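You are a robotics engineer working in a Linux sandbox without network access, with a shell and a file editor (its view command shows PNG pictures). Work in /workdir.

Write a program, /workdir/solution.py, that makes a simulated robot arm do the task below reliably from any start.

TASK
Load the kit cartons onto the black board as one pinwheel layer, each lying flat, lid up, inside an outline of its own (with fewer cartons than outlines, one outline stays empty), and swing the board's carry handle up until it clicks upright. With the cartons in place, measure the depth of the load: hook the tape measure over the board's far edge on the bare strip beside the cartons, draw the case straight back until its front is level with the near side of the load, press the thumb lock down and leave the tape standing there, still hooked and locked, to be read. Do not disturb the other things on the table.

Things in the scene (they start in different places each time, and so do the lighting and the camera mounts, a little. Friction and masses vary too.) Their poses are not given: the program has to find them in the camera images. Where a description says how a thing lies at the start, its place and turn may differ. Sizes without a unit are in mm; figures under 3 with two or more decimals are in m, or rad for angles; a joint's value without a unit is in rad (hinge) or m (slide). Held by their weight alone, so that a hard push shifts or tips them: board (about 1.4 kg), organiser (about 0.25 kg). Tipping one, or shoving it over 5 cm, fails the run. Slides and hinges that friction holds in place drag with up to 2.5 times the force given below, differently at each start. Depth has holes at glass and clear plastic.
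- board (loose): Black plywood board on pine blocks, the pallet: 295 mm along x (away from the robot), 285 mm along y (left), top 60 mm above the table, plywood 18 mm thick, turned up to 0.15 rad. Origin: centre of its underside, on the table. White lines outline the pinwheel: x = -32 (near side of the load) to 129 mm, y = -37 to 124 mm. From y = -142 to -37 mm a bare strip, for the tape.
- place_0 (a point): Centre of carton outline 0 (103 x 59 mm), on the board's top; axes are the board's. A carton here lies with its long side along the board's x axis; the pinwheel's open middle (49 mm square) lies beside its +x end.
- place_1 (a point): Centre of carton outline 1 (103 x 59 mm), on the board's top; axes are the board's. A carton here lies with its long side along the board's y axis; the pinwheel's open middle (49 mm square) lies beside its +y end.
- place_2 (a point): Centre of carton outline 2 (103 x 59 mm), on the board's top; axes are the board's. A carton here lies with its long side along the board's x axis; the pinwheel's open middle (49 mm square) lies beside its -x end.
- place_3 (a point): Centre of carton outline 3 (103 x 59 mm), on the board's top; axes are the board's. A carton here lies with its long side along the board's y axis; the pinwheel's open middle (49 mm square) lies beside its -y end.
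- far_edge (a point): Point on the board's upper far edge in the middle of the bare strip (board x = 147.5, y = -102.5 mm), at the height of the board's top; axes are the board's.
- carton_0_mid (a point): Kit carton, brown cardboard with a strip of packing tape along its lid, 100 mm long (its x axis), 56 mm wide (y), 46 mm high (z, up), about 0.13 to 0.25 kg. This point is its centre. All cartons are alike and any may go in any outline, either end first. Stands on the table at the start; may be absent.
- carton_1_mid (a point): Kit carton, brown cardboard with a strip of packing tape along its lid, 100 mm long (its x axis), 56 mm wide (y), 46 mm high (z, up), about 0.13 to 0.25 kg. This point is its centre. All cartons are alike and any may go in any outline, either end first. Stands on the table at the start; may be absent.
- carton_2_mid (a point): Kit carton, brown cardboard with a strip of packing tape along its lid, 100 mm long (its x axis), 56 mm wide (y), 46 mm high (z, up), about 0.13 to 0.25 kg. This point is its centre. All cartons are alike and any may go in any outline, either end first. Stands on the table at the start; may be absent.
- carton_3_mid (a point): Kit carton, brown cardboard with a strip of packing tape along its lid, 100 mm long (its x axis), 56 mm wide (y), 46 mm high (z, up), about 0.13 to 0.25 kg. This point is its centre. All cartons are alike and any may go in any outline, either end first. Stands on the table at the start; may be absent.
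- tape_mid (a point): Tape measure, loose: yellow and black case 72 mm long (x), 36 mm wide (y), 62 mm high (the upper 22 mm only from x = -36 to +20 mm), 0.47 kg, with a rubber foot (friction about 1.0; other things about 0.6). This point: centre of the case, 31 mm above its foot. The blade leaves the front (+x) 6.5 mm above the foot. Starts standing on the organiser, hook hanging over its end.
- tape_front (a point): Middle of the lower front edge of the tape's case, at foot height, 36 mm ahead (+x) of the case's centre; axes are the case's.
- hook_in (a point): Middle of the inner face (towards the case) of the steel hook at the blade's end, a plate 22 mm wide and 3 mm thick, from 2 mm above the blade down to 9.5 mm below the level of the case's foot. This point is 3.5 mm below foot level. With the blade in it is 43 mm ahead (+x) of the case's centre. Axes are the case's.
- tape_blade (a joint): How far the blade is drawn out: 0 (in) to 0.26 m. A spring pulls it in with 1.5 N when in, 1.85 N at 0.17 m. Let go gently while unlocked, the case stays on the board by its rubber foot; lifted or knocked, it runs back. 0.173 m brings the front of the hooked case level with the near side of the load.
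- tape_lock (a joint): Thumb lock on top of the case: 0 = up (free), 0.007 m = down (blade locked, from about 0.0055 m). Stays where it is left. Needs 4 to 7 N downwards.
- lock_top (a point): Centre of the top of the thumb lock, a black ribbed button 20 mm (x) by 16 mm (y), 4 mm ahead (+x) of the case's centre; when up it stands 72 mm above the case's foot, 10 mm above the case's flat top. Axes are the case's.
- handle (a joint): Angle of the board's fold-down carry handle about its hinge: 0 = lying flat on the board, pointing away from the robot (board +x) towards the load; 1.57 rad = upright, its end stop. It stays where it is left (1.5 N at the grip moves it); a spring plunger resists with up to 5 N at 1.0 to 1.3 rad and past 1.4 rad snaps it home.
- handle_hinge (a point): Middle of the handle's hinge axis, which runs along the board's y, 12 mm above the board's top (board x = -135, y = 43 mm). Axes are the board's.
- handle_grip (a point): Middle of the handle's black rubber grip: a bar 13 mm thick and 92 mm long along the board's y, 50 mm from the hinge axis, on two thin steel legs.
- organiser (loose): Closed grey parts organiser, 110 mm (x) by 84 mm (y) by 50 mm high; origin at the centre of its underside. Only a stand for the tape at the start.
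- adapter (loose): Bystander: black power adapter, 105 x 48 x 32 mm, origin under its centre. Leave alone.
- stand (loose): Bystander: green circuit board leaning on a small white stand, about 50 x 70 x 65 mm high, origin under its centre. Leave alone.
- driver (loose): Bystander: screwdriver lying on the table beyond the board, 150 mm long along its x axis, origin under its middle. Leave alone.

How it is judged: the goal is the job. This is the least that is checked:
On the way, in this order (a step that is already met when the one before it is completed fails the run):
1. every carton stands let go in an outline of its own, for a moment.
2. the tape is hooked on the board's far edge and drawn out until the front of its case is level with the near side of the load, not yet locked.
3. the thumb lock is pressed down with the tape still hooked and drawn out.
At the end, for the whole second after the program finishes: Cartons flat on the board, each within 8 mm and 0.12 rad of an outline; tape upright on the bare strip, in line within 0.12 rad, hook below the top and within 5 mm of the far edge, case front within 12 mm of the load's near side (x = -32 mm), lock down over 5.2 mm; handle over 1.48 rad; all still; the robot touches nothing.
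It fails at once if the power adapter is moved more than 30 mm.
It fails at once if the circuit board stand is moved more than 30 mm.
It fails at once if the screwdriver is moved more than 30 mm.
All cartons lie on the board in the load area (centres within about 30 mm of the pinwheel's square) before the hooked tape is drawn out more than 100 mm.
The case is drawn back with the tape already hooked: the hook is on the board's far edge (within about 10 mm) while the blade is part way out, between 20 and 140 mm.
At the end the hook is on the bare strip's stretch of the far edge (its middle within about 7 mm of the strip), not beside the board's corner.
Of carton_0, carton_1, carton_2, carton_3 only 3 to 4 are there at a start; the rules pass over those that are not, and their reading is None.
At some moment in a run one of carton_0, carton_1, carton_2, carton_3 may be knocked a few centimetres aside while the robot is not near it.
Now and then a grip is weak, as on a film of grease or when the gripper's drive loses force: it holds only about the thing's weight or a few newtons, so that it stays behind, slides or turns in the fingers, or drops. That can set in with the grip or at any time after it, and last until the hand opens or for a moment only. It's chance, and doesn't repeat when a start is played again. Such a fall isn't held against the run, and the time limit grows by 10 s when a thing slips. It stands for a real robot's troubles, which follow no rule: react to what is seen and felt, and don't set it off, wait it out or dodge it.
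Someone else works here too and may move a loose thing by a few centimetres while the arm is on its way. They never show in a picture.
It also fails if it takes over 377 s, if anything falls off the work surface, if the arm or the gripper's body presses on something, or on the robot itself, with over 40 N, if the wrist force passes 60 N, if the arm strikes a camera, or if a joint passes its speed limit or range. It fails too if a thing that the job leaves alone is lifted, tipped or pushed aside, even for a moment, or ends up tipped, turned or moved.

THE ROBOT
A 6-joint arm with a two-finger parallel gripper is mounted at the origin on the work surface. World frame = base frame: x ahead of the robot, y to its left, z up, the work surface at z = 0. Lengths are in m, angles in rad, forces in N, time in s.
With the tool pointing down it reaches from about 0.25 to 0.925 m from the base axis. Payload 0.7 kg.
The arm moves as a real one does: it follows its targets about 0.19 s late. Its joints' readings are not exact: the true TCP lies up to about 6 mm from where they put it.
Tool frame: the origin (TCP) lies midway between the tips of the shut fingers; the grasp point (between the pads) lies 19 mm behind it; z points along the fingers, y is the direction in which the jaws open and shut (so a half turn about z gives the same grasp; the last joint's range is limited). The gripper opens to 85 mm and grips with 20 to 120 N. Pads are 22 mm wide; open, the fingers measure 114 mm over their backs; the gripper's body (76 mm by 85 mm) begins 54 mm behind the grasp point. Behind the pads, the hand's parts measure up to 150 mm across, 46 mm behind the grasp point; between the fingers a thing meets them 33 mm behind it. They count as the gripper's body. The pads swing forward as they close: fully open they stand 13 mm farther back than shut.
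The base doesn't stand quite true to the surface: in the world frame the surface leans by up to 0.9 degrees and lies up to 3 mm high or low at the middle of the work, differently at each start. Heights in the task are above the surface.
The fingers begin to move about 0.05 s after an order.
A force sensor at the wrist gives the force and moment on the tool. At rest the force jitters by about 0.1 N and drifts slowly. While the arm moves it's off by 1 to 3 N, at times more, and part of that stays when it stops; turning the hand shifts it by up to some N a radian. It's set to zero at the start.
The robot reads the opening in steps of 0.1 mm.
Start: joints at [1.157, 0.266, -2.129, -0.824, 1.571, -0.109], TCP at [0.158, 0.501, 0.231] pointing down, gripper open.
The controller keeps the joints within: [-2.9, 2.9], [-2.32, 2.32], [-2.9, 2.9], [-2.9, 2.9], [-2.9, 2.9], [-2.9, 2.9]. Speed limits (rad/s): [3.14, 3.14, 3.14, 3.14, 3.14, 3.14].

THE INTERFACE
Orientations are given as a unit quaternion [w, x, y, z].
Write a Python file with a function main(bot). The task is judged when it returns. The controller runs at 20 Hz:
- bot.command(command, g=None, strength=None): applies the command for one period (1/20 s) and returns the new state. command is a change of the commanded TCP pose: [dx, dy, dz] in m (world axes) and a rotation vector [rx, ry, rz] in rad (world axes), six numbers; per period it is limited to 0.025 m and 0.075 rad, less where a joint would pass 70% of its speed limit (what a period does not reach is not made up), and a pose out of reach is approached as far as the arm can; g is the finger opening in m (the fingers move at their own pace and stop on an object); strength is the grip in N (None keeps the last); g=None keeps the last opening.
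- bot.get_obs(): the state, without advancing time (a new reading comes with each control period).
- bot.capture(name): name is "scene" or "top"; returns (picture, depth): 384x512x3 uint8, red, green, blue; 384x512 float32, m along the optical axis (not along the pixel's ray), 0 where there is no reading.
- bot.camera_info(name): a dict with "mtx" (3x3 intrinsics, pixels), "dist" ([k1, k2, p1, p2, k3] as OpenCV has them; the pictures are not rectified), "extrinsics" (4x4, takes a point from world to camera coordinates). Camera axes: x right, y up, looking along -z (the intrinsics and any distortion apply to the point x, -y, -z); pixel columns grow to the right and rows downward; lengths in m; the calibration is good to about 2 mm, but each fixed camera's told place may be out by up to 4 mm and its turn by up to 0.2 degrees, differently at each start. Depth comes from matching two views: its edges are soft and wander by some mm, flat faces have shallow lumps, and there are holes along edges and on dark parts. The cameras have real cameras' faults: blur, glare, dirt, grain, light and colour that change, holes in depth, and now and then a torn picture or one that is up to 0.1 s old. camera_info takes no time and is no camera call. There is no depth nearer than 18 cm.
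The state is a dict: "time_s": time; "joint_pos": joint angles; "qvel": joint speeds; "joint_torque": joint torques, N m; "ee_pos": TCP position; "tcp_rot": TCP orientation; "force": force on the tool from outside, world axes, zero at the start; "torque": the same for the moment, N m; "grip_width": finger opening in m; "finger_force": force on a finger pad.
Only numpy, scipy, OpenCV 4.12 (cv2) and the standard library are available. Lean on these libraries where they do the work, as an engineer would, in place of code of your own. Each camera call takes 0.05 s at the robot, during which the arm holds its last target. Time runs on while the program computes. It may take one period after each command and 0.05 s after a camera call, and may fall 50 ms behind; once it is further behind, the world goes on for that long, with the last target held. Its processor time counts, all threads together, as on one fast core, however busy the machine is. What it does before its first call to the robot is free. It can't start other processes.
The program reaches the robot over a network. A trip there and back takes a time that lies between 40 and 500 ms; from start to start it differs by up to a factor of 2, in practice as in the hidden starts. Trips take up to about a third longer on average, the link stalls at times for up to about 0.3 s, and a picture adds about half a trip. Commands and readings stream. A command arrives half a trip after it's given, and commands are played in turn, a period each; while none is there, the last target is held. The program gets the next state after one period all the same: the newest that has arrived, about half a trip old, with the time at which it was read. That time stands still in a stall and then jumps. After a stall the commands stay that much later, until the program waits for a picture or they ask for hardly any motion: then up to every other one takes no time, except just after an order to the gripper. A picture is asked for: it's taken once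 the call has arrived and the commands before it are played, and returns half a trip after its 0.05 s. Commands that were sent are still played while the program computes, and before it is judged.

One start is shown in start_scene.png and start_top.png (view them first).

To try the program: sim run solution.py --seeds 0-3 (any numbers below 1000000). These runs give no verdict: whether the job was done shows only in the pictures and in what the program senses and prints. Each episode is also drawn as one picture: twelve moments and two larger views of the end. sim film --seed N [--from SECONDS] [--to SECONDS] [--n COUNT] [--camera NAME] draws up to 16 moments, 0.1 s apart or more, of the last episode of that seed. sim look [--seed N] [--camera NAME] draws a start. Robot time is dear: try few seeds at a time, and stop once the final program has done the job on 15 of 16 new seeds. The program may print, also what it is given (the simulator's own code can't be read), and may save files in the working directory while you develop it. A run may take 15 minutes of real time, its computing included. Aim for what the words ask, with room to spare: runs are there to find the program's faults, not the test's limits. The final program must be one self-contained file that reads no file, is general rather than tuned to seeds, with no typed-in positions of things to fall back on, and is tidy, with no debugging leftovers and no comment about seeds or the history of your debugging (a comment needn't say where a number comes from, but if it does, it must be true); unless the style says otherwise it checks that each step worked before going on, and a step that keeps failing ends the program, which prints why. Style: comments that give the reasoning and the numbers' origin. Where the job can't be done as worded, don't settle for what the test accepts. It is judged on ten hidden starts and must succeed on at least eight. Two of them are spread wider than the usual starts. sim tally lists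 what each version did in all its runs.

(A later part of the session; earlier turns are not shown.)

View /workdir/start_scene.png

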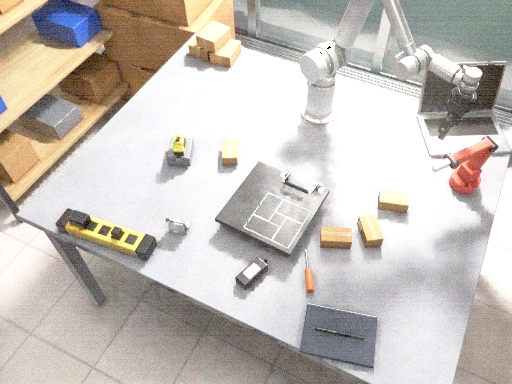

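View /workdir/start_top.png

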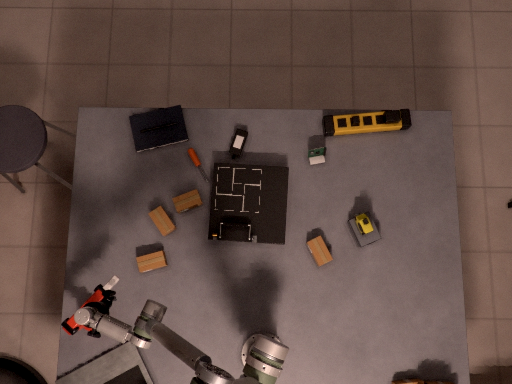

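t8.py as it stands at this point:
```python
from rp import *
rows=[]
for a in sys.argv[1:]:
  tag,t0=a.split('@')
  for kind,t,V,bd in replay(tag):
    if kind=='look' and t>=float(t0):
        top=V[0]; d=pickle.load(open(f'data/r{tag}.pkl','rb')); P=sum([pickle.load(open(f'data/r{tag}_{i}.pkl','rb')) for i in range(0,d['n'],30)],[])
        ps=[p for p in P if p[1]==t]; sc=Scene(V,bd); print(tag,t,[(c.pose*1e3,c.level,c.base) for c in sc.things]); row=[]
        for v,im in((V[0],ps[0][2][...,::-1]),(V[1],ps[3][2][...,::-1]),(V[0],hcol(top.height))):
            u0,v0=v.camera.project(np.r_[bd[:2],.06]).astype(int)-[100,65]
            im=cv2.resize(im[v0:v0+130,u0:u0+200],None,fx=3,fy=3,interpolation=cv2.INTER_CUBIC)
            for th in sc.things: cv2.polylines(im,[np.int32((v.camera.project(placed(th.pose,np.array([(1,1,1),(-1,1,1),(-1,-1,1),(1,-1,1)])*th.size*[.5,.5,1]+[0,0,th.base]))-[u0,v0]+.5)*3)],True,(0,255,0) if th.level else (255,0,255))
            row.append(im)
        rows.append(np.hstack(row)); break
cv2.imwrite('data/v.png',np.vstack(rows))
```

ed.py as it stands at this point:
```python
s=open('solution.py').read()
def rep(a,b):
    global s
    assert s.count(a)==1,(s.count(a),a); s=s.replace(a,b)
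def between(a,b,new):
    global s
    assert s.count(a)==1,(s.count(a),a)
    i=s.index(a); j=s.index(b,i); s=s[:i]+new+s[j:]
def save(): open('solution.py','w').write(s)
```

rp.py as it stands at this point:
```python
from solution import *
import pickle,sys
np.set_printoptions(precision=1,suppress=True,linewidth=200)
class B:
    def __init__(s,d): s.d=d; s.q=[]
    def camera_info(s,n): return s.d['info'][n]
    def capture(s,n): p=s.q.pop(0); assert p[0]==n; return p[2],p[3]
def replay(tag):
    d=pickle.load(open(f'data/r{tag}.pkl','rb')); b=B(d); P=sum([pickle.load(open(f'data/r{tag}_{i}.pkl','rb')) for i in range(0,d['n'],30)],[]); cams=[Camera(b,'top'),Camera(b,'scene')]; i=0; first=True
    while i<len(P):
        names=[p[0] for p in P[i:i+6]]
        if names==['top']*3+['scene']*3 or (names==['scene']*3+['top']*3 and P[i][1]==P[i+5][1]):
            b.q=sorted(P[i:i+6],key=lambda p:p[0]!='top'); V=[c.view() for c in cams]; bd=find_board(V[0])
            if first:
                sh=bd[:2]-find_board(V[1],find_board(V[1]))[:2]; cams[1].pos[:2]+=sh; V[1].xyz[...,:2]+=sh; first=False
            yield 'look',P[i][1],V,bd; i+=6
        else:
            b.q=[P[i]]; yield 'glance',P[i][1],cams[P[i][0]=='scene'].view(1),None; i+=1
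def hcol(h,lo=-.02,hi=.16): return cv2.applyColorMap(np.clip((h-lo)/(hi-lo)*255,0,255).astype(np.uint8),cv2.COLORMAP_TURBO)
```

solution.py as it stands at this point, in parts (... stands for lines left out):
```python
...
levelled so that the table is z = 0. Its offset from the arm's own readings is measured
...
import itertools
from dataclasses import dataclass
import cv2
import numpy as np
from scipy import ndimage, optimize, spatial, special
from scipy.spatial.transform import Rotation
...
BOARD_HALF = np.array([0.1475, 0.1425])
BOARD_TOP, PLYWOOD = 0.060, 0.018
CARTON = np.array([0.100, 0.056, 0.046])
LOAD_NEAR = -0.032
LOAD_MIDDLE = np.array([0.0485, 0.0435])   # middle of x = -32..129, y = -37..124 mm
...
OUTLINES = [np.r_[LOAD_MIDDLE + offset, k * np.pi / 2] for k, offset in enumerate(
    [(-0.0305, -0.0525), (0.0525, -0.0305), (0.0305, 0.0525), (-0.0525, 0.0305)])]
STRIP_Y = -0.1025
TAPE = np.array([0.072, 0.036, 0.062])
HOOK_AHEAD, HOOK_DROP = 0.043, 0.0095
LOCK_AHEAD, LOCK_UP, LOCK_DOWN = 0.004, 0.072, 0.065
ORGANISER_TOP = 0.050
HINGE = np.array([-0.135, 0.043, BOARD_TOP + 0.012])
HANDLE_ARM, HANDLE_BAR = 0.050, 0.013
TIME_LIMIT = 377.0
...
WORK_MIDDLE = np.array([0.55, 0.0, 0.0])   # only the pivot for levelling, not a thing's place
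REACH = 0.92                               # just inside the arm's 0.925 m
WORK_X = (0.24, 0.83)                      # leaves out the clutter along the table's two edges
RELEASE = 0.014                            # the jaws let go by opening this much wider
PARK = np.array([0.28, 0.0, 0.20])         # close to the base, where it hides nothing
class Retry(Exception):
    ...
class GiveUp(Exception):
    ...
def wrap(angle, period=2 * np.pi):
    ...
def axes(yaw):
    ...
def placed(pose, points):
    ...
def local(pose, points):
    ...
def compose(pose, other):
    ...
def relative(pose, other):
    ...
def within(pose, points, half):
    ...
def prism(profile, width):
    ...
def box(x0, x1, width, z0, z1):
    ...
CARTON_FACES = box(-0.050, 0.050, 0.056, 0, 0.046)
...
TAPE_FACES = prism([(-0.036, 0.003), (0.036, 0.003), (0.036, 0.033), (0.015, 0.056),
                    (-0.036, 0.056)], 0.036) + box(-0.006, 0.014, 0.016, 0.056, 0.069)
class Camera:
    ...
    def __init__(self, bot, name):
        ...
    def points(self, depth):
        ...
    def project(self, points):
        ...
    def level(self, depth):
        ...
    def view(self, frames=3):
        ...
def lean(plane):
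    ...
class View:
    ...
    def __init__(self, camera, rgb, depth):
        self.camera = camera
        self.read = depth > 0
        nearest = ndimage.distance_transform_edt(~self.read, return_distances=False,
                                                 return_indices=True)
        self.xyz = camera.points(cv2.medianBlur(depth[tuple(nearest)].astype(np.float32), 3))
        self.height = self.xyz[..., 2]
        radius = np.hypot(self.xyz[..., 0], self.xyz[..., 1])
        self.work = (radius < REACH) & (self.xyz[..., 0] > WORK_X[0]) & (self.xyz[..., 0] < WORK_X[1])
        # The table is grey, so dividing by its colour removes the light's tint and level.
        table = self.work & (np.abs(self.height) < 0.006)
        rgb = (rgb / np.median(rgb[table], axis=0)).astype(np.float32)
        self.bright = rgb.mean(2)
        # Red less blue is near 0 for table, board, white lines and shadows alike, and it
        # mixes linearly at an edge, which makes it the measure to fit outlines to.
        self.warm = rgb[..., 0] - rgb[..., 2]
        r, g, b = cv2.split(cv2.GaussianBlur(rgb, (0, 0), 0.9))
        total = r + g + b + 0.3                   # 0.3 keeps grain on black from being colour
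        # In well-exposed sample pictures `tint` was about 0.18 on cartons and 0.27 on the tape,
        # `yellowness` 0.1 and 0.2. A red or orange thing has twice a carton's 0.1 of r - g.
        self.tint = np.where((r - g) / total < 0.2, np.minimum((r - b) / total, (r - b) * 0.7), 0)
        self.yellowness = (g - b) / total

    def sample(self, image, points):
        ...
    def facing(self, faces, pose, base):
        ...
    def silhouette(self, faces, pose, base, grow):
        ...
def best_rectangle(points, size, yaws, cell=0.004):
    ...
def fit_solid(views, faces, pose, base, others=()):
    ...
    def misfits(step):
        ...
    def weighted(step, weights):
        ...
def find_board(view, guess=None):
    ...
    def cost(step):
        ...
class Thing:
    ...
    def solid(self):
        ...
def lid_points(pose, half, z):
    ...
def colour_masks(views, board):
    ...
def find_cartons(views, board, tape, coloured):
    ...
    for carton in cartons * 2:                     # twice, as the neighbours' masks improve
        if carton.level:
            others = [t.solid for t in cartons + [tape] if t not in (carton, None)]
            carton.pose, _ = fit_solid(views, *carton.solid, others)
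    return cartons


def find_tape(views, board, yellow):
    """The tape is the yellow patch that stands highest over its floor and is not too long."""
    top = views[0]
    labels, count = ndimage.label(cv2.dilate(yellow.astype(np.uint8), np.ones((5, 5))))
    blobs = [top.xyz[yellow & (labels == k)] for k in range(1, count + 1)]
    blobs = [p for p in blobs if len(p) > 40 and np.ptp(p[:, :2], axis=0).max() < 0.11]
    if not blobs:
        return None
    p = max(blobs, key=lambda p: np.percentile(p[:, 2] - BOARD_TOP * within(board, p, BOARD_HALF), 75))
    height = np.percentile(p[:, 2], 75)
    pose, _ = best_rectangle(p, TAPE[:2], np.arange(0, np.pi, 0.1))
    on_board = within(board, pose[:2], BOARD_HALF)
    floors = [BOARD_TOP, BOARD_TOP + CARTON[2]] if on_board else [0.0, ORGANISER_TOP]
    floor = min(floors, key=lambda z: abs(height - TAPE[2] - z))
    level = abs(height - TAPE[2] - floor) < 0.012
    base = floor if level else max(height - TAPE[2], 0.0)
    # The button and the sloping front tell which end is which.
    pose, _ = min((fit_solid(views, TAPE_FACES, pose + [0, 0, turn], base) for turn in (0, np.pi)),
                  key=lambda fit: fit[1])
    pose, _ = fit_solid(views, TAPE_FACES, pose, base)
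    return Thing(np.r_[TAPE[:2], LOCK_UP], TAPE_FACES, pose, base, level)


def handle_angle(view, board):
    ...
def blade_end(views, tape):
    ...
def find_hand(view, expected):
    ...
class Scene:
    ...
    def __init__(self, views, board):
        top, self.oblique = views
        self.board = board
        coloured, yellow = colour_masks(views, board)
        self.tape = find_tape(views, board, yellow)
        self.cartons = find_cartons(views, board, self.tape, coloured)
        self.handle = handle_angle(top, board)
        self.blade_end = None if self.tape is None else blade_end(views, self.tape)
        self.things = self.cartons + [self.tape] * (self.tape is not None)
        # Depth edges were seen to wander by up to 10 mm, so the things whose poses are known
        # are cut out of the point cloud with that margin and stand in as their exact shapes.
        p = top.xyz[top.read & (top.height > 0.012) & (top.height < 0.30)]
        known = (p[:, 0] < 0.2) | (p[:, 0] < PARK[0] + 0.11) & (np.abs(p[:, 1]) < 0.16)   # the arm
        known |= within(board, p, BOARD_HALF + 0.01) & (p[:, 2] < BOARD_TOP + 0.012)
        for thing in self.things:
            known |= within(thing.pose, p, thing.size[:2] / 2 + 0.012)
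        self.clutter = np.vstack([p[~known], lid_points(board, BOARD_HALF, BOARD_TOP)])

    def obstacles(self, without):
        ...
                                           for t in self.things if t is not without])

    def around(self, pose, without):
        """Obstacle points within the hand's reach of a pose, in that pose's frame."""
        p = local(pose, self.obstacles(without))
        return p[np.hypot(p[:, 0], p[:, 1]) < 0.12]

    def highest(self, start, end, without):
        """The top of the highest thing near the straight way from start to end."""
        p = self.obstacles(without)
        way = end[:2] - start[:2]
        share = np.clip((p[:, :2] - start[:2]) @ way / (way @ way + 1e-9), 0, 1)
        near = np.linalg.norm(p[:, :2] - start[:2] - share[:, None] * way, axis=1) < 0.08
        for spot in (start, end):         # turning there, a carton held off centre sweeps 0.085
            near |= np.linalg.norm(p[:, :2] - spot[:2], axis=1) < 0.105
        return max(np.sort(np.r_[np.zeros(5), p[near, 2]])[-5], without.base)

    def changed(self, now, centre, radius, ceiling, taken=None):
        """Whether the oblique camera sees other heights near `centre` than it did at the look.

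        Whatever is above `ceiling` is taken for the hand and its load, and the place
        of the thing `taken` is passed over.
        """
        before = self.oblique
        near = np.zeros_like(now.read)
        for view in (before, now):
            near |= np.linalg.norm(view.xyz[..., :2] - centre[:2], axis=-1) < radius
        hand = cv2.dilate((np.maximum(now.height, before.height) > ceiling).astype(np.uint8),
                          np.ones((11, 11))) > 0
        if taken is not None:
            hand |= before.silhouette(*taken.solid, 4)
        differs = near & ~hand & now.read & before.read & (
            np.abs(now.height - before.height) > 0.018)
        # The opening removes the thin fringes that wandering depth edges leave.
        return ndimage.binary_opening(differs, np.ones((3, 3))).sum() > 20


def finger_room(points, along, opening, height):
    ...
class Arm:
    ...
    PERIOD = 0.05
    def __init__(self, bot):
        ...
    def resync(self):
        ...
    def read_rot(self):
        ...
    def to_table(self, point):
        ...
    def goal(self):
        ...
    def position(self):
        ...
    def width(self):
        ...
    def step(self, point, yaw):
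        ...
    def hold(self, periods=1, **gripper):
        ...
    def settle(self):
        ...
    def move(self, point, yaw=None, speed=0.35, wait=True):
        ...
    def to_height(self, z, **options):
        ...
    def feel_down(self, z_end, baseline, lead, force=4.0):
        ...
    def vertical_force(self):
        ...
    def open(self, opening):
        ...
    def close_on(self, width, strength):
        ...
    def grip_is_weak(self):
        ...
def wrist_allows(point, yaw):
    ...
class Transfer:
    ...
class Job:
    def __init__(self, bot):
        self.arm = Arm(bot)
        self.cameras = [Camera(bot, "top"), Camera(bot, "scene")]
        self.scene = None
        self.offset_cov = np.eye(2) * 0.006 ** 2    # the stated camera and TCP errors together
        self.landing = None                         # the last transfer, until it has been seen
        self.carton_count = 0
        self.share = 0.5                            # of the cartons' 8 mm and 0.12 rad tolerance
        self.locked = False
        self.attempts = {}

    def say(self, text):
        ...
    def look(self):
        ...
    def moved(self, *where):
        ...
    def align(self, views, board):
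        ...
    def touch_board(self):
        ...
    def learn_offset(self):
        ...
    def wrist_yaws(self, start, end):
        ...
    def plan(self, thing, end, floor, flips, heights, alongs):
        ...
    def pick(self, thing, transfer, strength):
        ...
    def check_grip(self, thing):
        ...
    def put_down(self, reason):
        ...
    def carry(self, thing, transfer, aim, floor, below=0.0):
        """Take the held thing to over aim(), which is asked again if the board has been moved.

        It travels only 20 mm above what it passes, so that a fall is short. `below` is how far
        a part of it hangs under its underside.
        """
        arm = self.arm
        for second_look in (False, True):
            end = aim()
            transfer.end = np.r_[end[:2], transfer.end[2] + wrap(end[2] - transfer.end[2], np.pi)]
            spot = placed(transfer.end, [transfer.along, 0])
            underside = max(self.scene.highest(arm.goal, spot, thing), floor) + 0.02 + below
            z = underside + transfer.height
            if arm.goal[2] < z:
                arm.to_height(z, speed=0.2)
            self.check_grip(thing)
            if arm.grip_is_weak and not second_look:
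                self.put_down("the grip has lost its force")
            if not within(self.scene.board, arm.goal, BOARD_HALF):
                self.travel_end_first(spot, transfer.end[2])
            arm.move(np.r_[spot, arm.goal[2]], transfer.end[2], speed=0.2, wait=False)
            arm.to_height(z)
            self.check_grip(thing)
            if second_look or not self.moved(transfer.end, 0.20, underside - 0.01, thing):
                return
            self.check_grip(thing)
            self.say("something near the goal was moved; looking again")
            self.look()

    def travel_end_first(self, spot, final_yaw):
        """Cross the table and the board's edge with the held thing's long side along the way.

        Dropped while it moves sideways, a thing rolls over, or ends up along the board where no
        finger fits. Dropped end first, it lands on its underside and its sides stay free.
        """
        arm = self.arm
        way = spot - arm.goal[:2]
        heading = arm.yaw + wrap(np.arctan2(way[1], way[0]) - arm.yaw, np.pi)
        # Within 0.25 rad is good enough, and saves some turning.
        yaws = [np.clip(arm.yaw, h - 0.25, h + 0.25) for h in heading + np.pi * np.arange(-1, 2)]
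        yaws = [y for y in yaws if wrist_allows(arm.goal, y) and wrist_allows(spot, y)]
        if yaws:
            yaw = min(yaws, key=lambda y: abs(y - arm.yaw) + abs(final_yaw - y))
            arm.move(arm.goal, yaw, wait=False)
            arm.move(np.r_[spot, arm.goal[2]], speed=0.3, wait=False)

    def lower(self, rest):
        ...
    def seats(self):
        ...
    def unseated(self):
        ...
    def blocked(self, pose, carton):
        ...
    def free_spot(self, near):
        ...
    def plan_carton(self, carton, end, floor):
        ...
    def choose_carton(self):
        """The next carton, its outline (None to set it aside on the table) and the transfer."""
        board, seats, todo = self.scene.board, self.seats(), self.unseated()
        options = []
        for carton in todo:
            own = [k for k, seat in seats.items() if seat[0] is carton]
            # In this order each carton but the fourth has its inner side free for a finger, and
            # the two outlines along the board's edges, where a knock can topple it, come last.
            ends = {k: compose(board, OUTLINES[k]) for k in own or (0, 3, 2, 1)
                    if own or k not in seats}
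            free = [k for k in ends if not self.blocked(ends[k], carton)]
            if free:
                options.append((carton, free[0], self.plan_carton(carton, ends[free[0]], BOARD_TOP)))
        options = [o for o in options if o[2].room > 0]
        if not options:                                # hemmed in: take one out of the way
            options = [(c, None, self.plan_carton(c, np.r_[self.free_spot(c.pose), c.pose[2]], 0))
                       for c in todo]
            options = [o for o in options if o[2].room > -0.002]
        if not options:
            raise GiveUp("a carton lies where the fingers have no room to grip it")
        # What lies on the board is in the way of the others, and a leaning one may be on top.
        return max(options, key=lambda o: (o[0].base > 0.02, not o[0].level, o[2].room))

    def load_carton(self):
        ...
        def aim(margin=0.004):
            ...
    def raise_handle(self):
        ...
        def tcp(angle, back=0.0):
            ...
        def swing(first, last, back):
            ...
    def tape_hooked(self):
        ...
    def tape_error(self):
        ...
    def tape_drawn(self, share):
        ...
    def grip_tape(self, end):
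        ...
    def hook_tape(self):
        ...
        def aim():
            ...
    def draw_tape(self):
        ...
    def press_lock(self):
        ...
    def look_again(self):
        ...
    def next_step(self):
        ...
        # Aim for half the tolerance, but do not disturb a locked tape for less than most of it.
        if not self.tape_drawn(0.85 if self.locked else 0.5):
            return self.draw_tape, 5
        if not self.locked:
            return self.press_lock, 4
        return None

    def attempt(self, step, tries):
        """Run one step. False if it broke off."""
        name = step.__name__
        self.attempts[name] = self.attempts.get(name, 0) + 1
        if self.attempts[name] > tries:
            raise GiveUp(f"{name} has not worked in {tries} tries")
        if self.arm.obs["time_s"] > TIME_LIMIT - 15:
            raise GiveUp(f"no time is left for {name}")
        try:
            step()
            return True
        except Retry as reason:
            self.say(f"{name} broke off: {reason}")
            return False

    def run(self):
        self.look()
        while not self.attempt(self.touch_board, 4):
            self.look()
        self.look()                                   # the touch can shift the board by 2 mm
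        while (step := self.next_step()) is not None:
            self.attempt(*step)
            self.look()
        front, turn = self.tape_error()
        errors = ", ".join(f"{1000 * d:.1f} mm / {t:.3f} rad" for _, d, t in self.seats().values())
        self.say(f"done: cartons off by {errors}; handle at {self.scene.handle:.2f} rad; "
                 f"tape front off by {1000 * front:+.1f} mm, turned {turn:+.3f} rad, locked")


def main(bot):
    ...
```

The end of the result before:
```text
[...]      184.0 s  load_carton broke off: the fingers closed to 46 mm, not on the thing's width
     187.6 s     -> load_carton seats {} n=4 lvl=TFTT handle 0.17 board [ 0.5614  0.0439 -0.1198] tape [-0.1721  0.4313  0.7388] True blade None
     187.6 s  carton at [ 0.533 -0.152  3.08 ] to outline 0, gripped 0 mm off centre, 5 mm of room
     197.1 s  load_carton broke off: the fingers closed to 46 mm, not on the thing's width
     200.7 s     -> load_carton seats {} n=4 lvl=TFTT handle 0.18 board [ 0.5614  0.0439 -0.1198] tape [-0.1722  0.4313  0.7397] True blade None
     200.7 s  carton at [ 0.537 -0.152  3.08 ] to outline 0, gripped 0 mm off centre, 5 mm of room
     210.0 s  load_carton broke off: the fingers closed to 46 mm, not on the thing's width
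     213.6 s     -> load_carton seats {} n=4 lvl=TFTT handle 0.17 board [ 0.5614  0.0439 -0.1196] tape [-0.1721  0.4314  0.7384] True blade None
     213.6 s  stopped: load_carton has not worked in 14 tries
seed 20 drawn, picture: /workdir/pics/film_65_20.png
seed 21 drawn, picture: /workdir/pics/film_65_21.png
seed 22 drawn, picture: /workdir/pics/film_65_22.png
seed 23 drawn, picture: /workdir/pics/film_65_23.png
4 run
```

```bash
cd /workdir; python3 t8.py 4616@40 4616@194 85620@88 85620@105 85620@206 9958@49 >/dev/null
```

View /workdir/data/v.png

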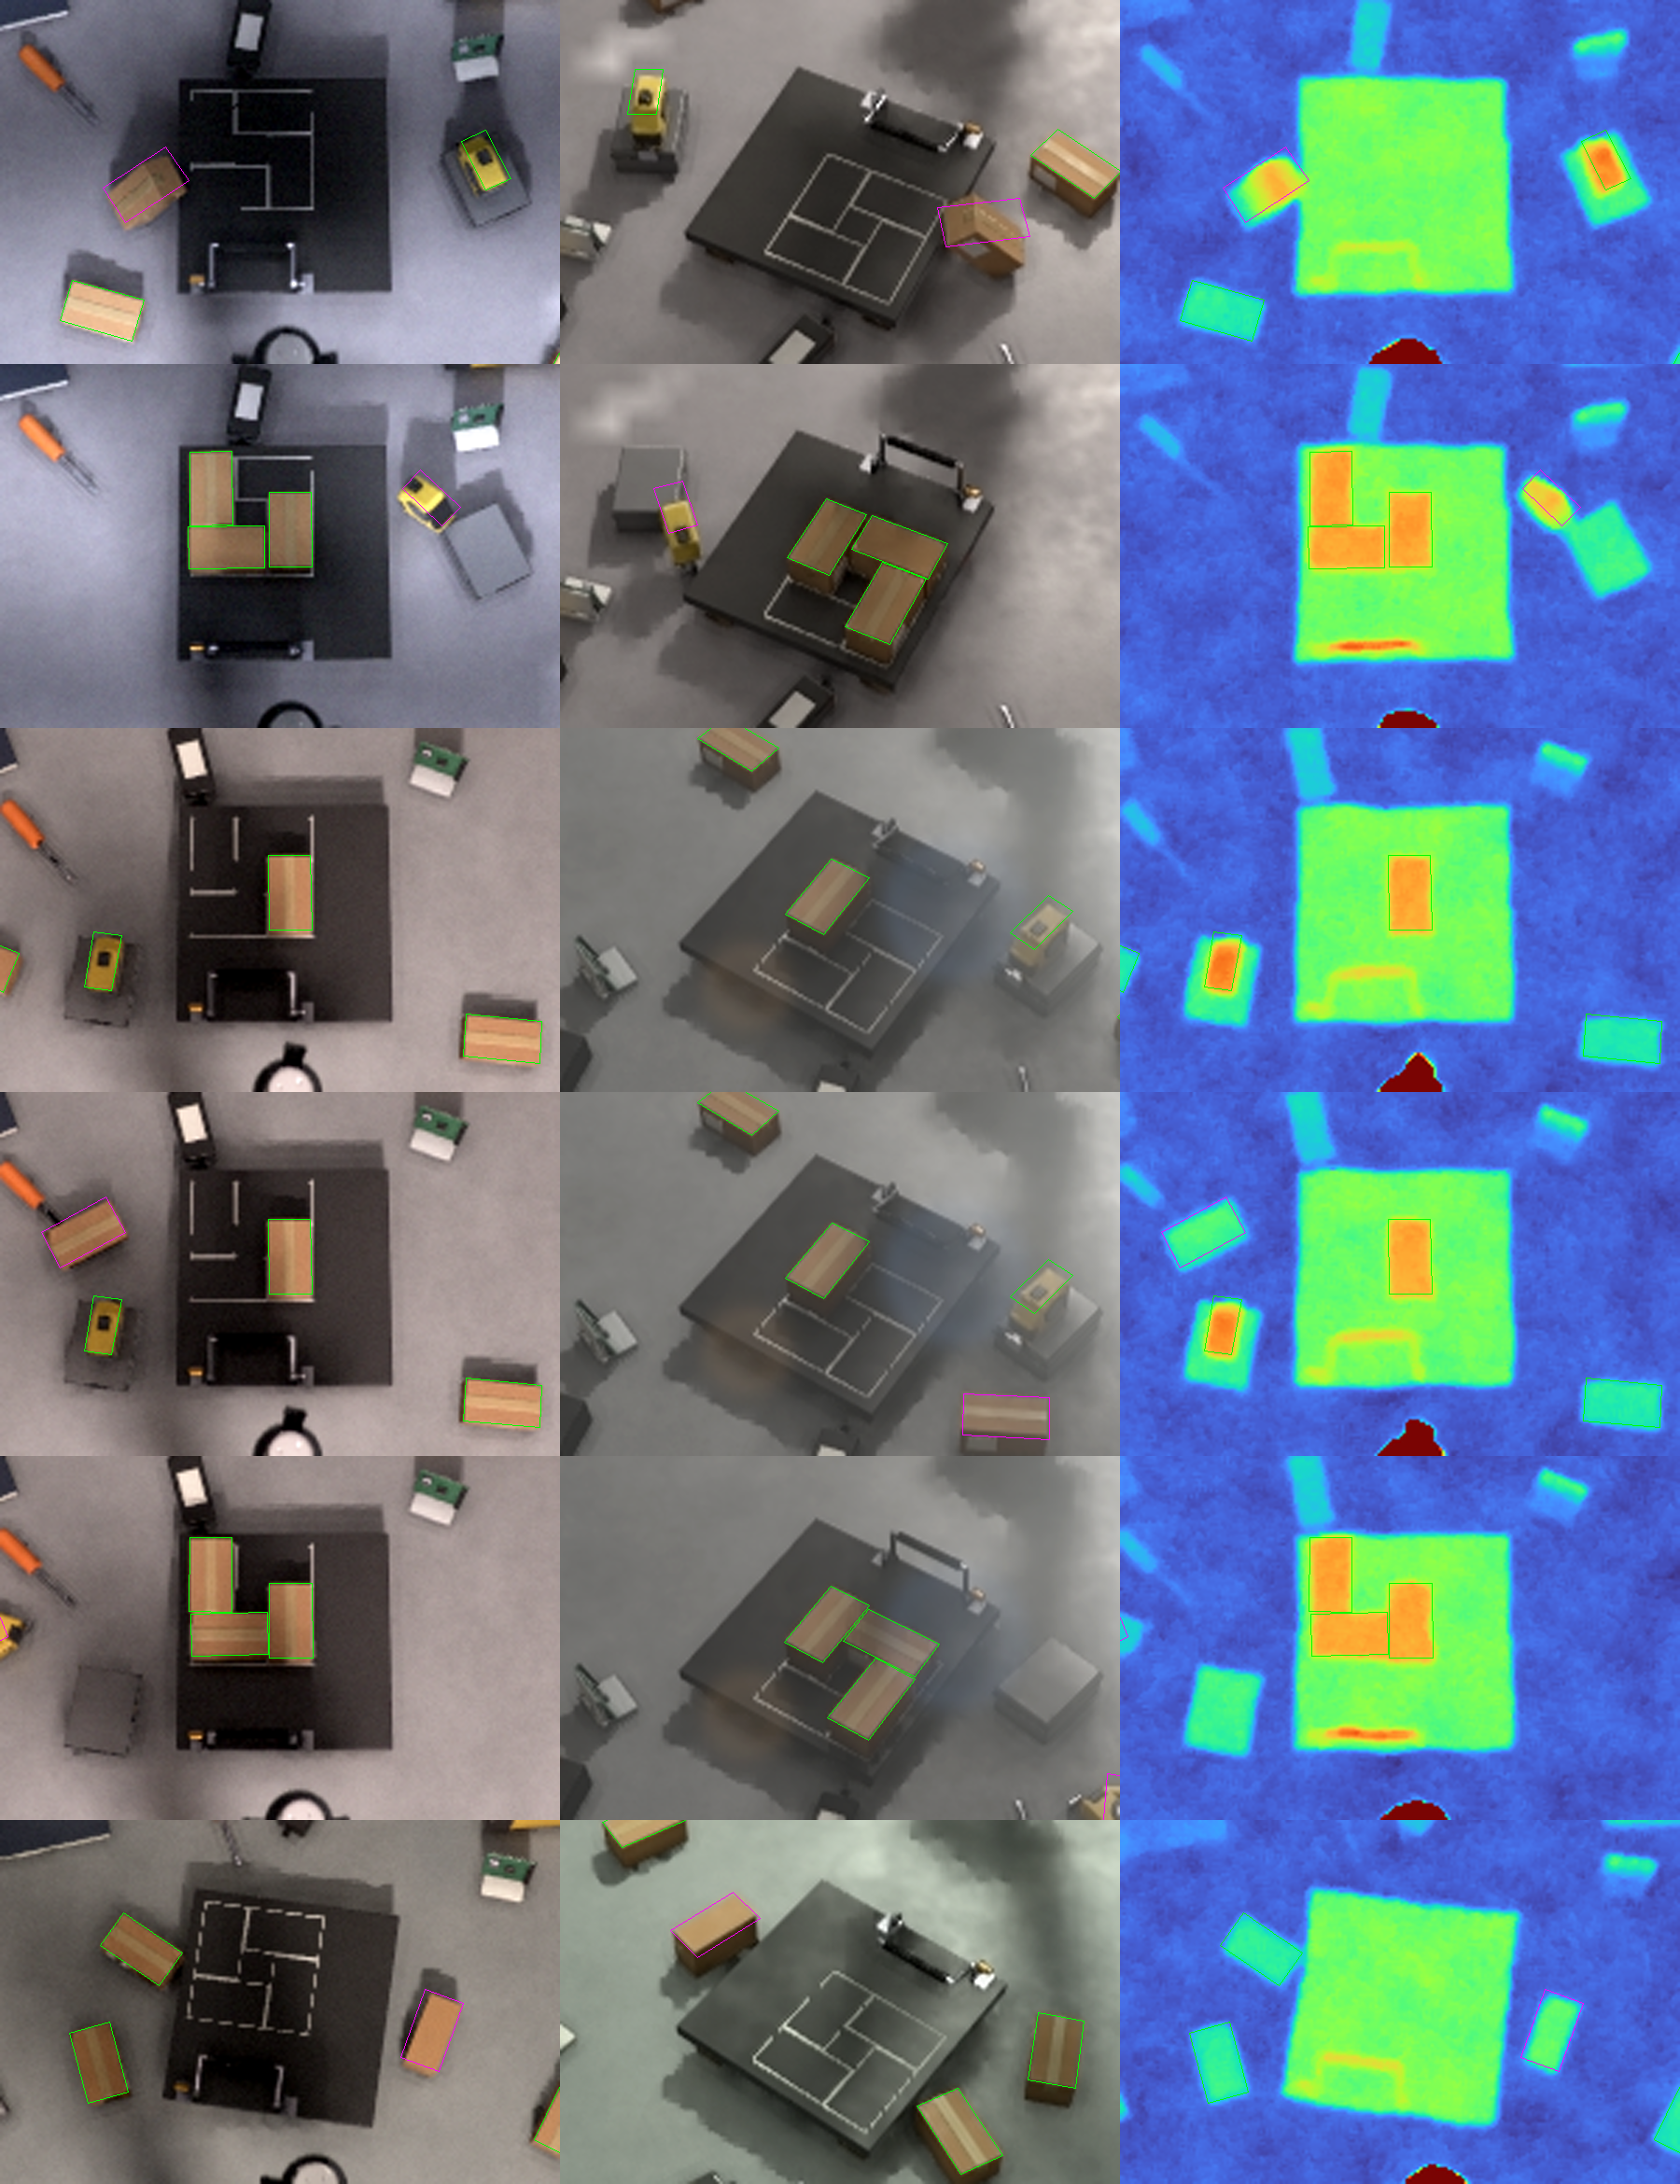

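```bash
cd /workdir; cat > e9.py <<'E'
from ed import *
between("    def highest(self","    def changed(",'''    def highest(self, start, end, held, along):
        """The top of the highest thing that the held one may pass over from start to end."""
        p = self.obstacles(held)
        way = end[:2] - start[:2]
        share = np.clip((p[:, :2] - start[:2]) @ way / (way @ way + 1e-9), 0, 1)
        sweep = np.hypot(held.size[0] / 2 + abs(along), held.size[1] / 2) + 0.018   # it may turn
        near = np.linalg.norm(p[:, :2] - start[:2] - share[:, None] * way, axis=1) < sweep
        return max(np.sort(np.r_[np.zeros(5), p[near, 2]])[-5], held.base)   # 4 strays are noise

''')
rep("underside = max(self.scene.highest(arm.goal, spot, thing), floor) + 0.02 + below","passed = self.scene.highest(arm.goal, spot, thing, transfer.along)\n            underside = max(passed, floor) + 0.02 + below")
rep("if not within(self.scene.board, arm.goal, BOARD_HALF):","if thing.faces is CARTON_FACES and not within(self.scene.board, arm.goal, BOARD_HALF):")
rep("transfer.end[2], speed=0.2, wait=False)","transfer.end[2], speed=0.3, wait=False)")
rep("with the held thing's long side along the way","with the carton's long side along the way")
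rep("""        Dropped while it moves sideways, a thing rolls over, or ends up along the board where no
        finger fits. Dropped end first, it lands on its underside and its sides stay free.""",
"""        Dropped while it moves sideways, a carton rolls over, or ends up along the board where no
        finger fits. Dropped end first, it mostly lands lid up and with its sides free.""")
rep('raise GiveUp("a carton lies where','raise Retry("a carton lies where')
rep("        self.yellowness = (g - b) / total\n","        self.yellowness = (g - b) / total\n        self.redness = (r - g) / total\n")
rep("np.where((r - g) / total < 0.2,","np.where(self.redness < 0.2,")
import ed
ed.s=ed.s.replace("        self.yellowness = (g - b) / total\n        self.redness = (r - g) / total\n","        self.yellowness = (g - b) / total\n").replace("        self.tint = np.where(","        self.redness = (r - g) / total\n        self.tint = np.where(")
rep("def find_tape(",'''def lid_is_up(views, carton):
    """Whether either camera sees the packing tape, which is less red than the cardboard."""
    top = carton.base + CARTON[2]
    for view in views:
        left, middle, right = (view.sample(view.redness, lid_points(
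            compose(carton.pose, [0, y, 0]), [0.04, 0.002], top)).mean() for y in (0.017, 0, -0.017))
        print("LID", round(float(middle / max(left + right, 1e-6) * 2), 2), end=" ") #DBG
    return True


def find_tape(''')
rep("        self.handle = handle_angle","        self.lids_up = all([lid_is_up(views, c) for c in self.cartons if c.level])\n        self.handle = handle_angle")
between("    def attempt(self","    def run(self",'''    def attempt(self, step, tries):
        """Run one step. False if it broke off."""
        name = step.__name__
        self.attempts[name] = self.attempts.get(name, 0) + 1
        if self.attempts[name] > tries:
            raise GiveUp(f"{name} has not worked in {tries} tries")
        if self.arm.obs["time_s"] > TIME_LIMIT - 15:
            raise GiveUp(f"no time is left for {name}")
        try:
            step()
        except Retry as reason:
            self.say(f"{name} broke off: {reason}")
            self.broken_off += 1
            if self.broken_off > 5:
                raise GiveUp(f"six attempts in a row broke off, the last because {reason}")
            return False
        self.broken_off = 0
        return True

''')
rep("        self.attempts = {}\n","        self.attempts = {}\n        self.broken_off = 0\n")
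save()
E
python3 e9.py; cat > t9.py <<'E'
from rp import *
for tag in sys.argv[1:]:
  last=[x for x in replay(tag) if x[0]=='look'][-1]; print(tag,end=' '); Scene(last[2],last[3]); print()
E
OMP_NUM_THREADS=1 python3 t9.py 4616 85620 44197 14863 5625 53586 61143 47907 2260 8277 28212
```

```text
4616 LID 0.68 LID 0.73 LID 0.65 LID 0.68 LID 0.97 LID 1.04 
85620 LID 0.62 LID 0.74 LID 0.64 LID 0.75 LID 0.65 LID 0.7 
44197 LID -30225.84 LID 0.73 LID -7.48 LID 0.72 LID -32690.64 LID 0.67 LID -34044.67 LID 0.73 
14863 LID 0.29 LID 0.7 LID 0.85 LID 0.71 LID 0.25 LID 0.7 LID 0.58 LID 0.74 
5625 LID 0.56 LID 0.66 LID 0.57 LID 0.61 LID 0.6 LID 0.68 
53586 LID 0.61 LID 0.68 LID 0.65 LID 0.68 LID 0.64 LID 0.65 LID 0.64 LID 0.69 
61143 LID 0.67 LID 0.72 LID 0.68 LID 0.72 LID 0.66 LID 0.7 LID 0.68 LID 0.77 
47907 LID 0.61 LID 0.71 LID 0.64 LID 0.73 LID 0.62 LID 0.71 LID 0.65 LID 0.79 
2260 LID 0.62 LID 0.66 LID 0.61 LID 0.66 LID 0.63 LID 0.67 
8277 LID 0.66 LID 0.68 LID 0.64 LID 0.69 LID 0.64 LID 0.66 LID 0.62 LID 0.73 
28212 LID 0.63 LID 0.74 LID 0.64 LID 0.68 LID 0.62 LID 0.71
```

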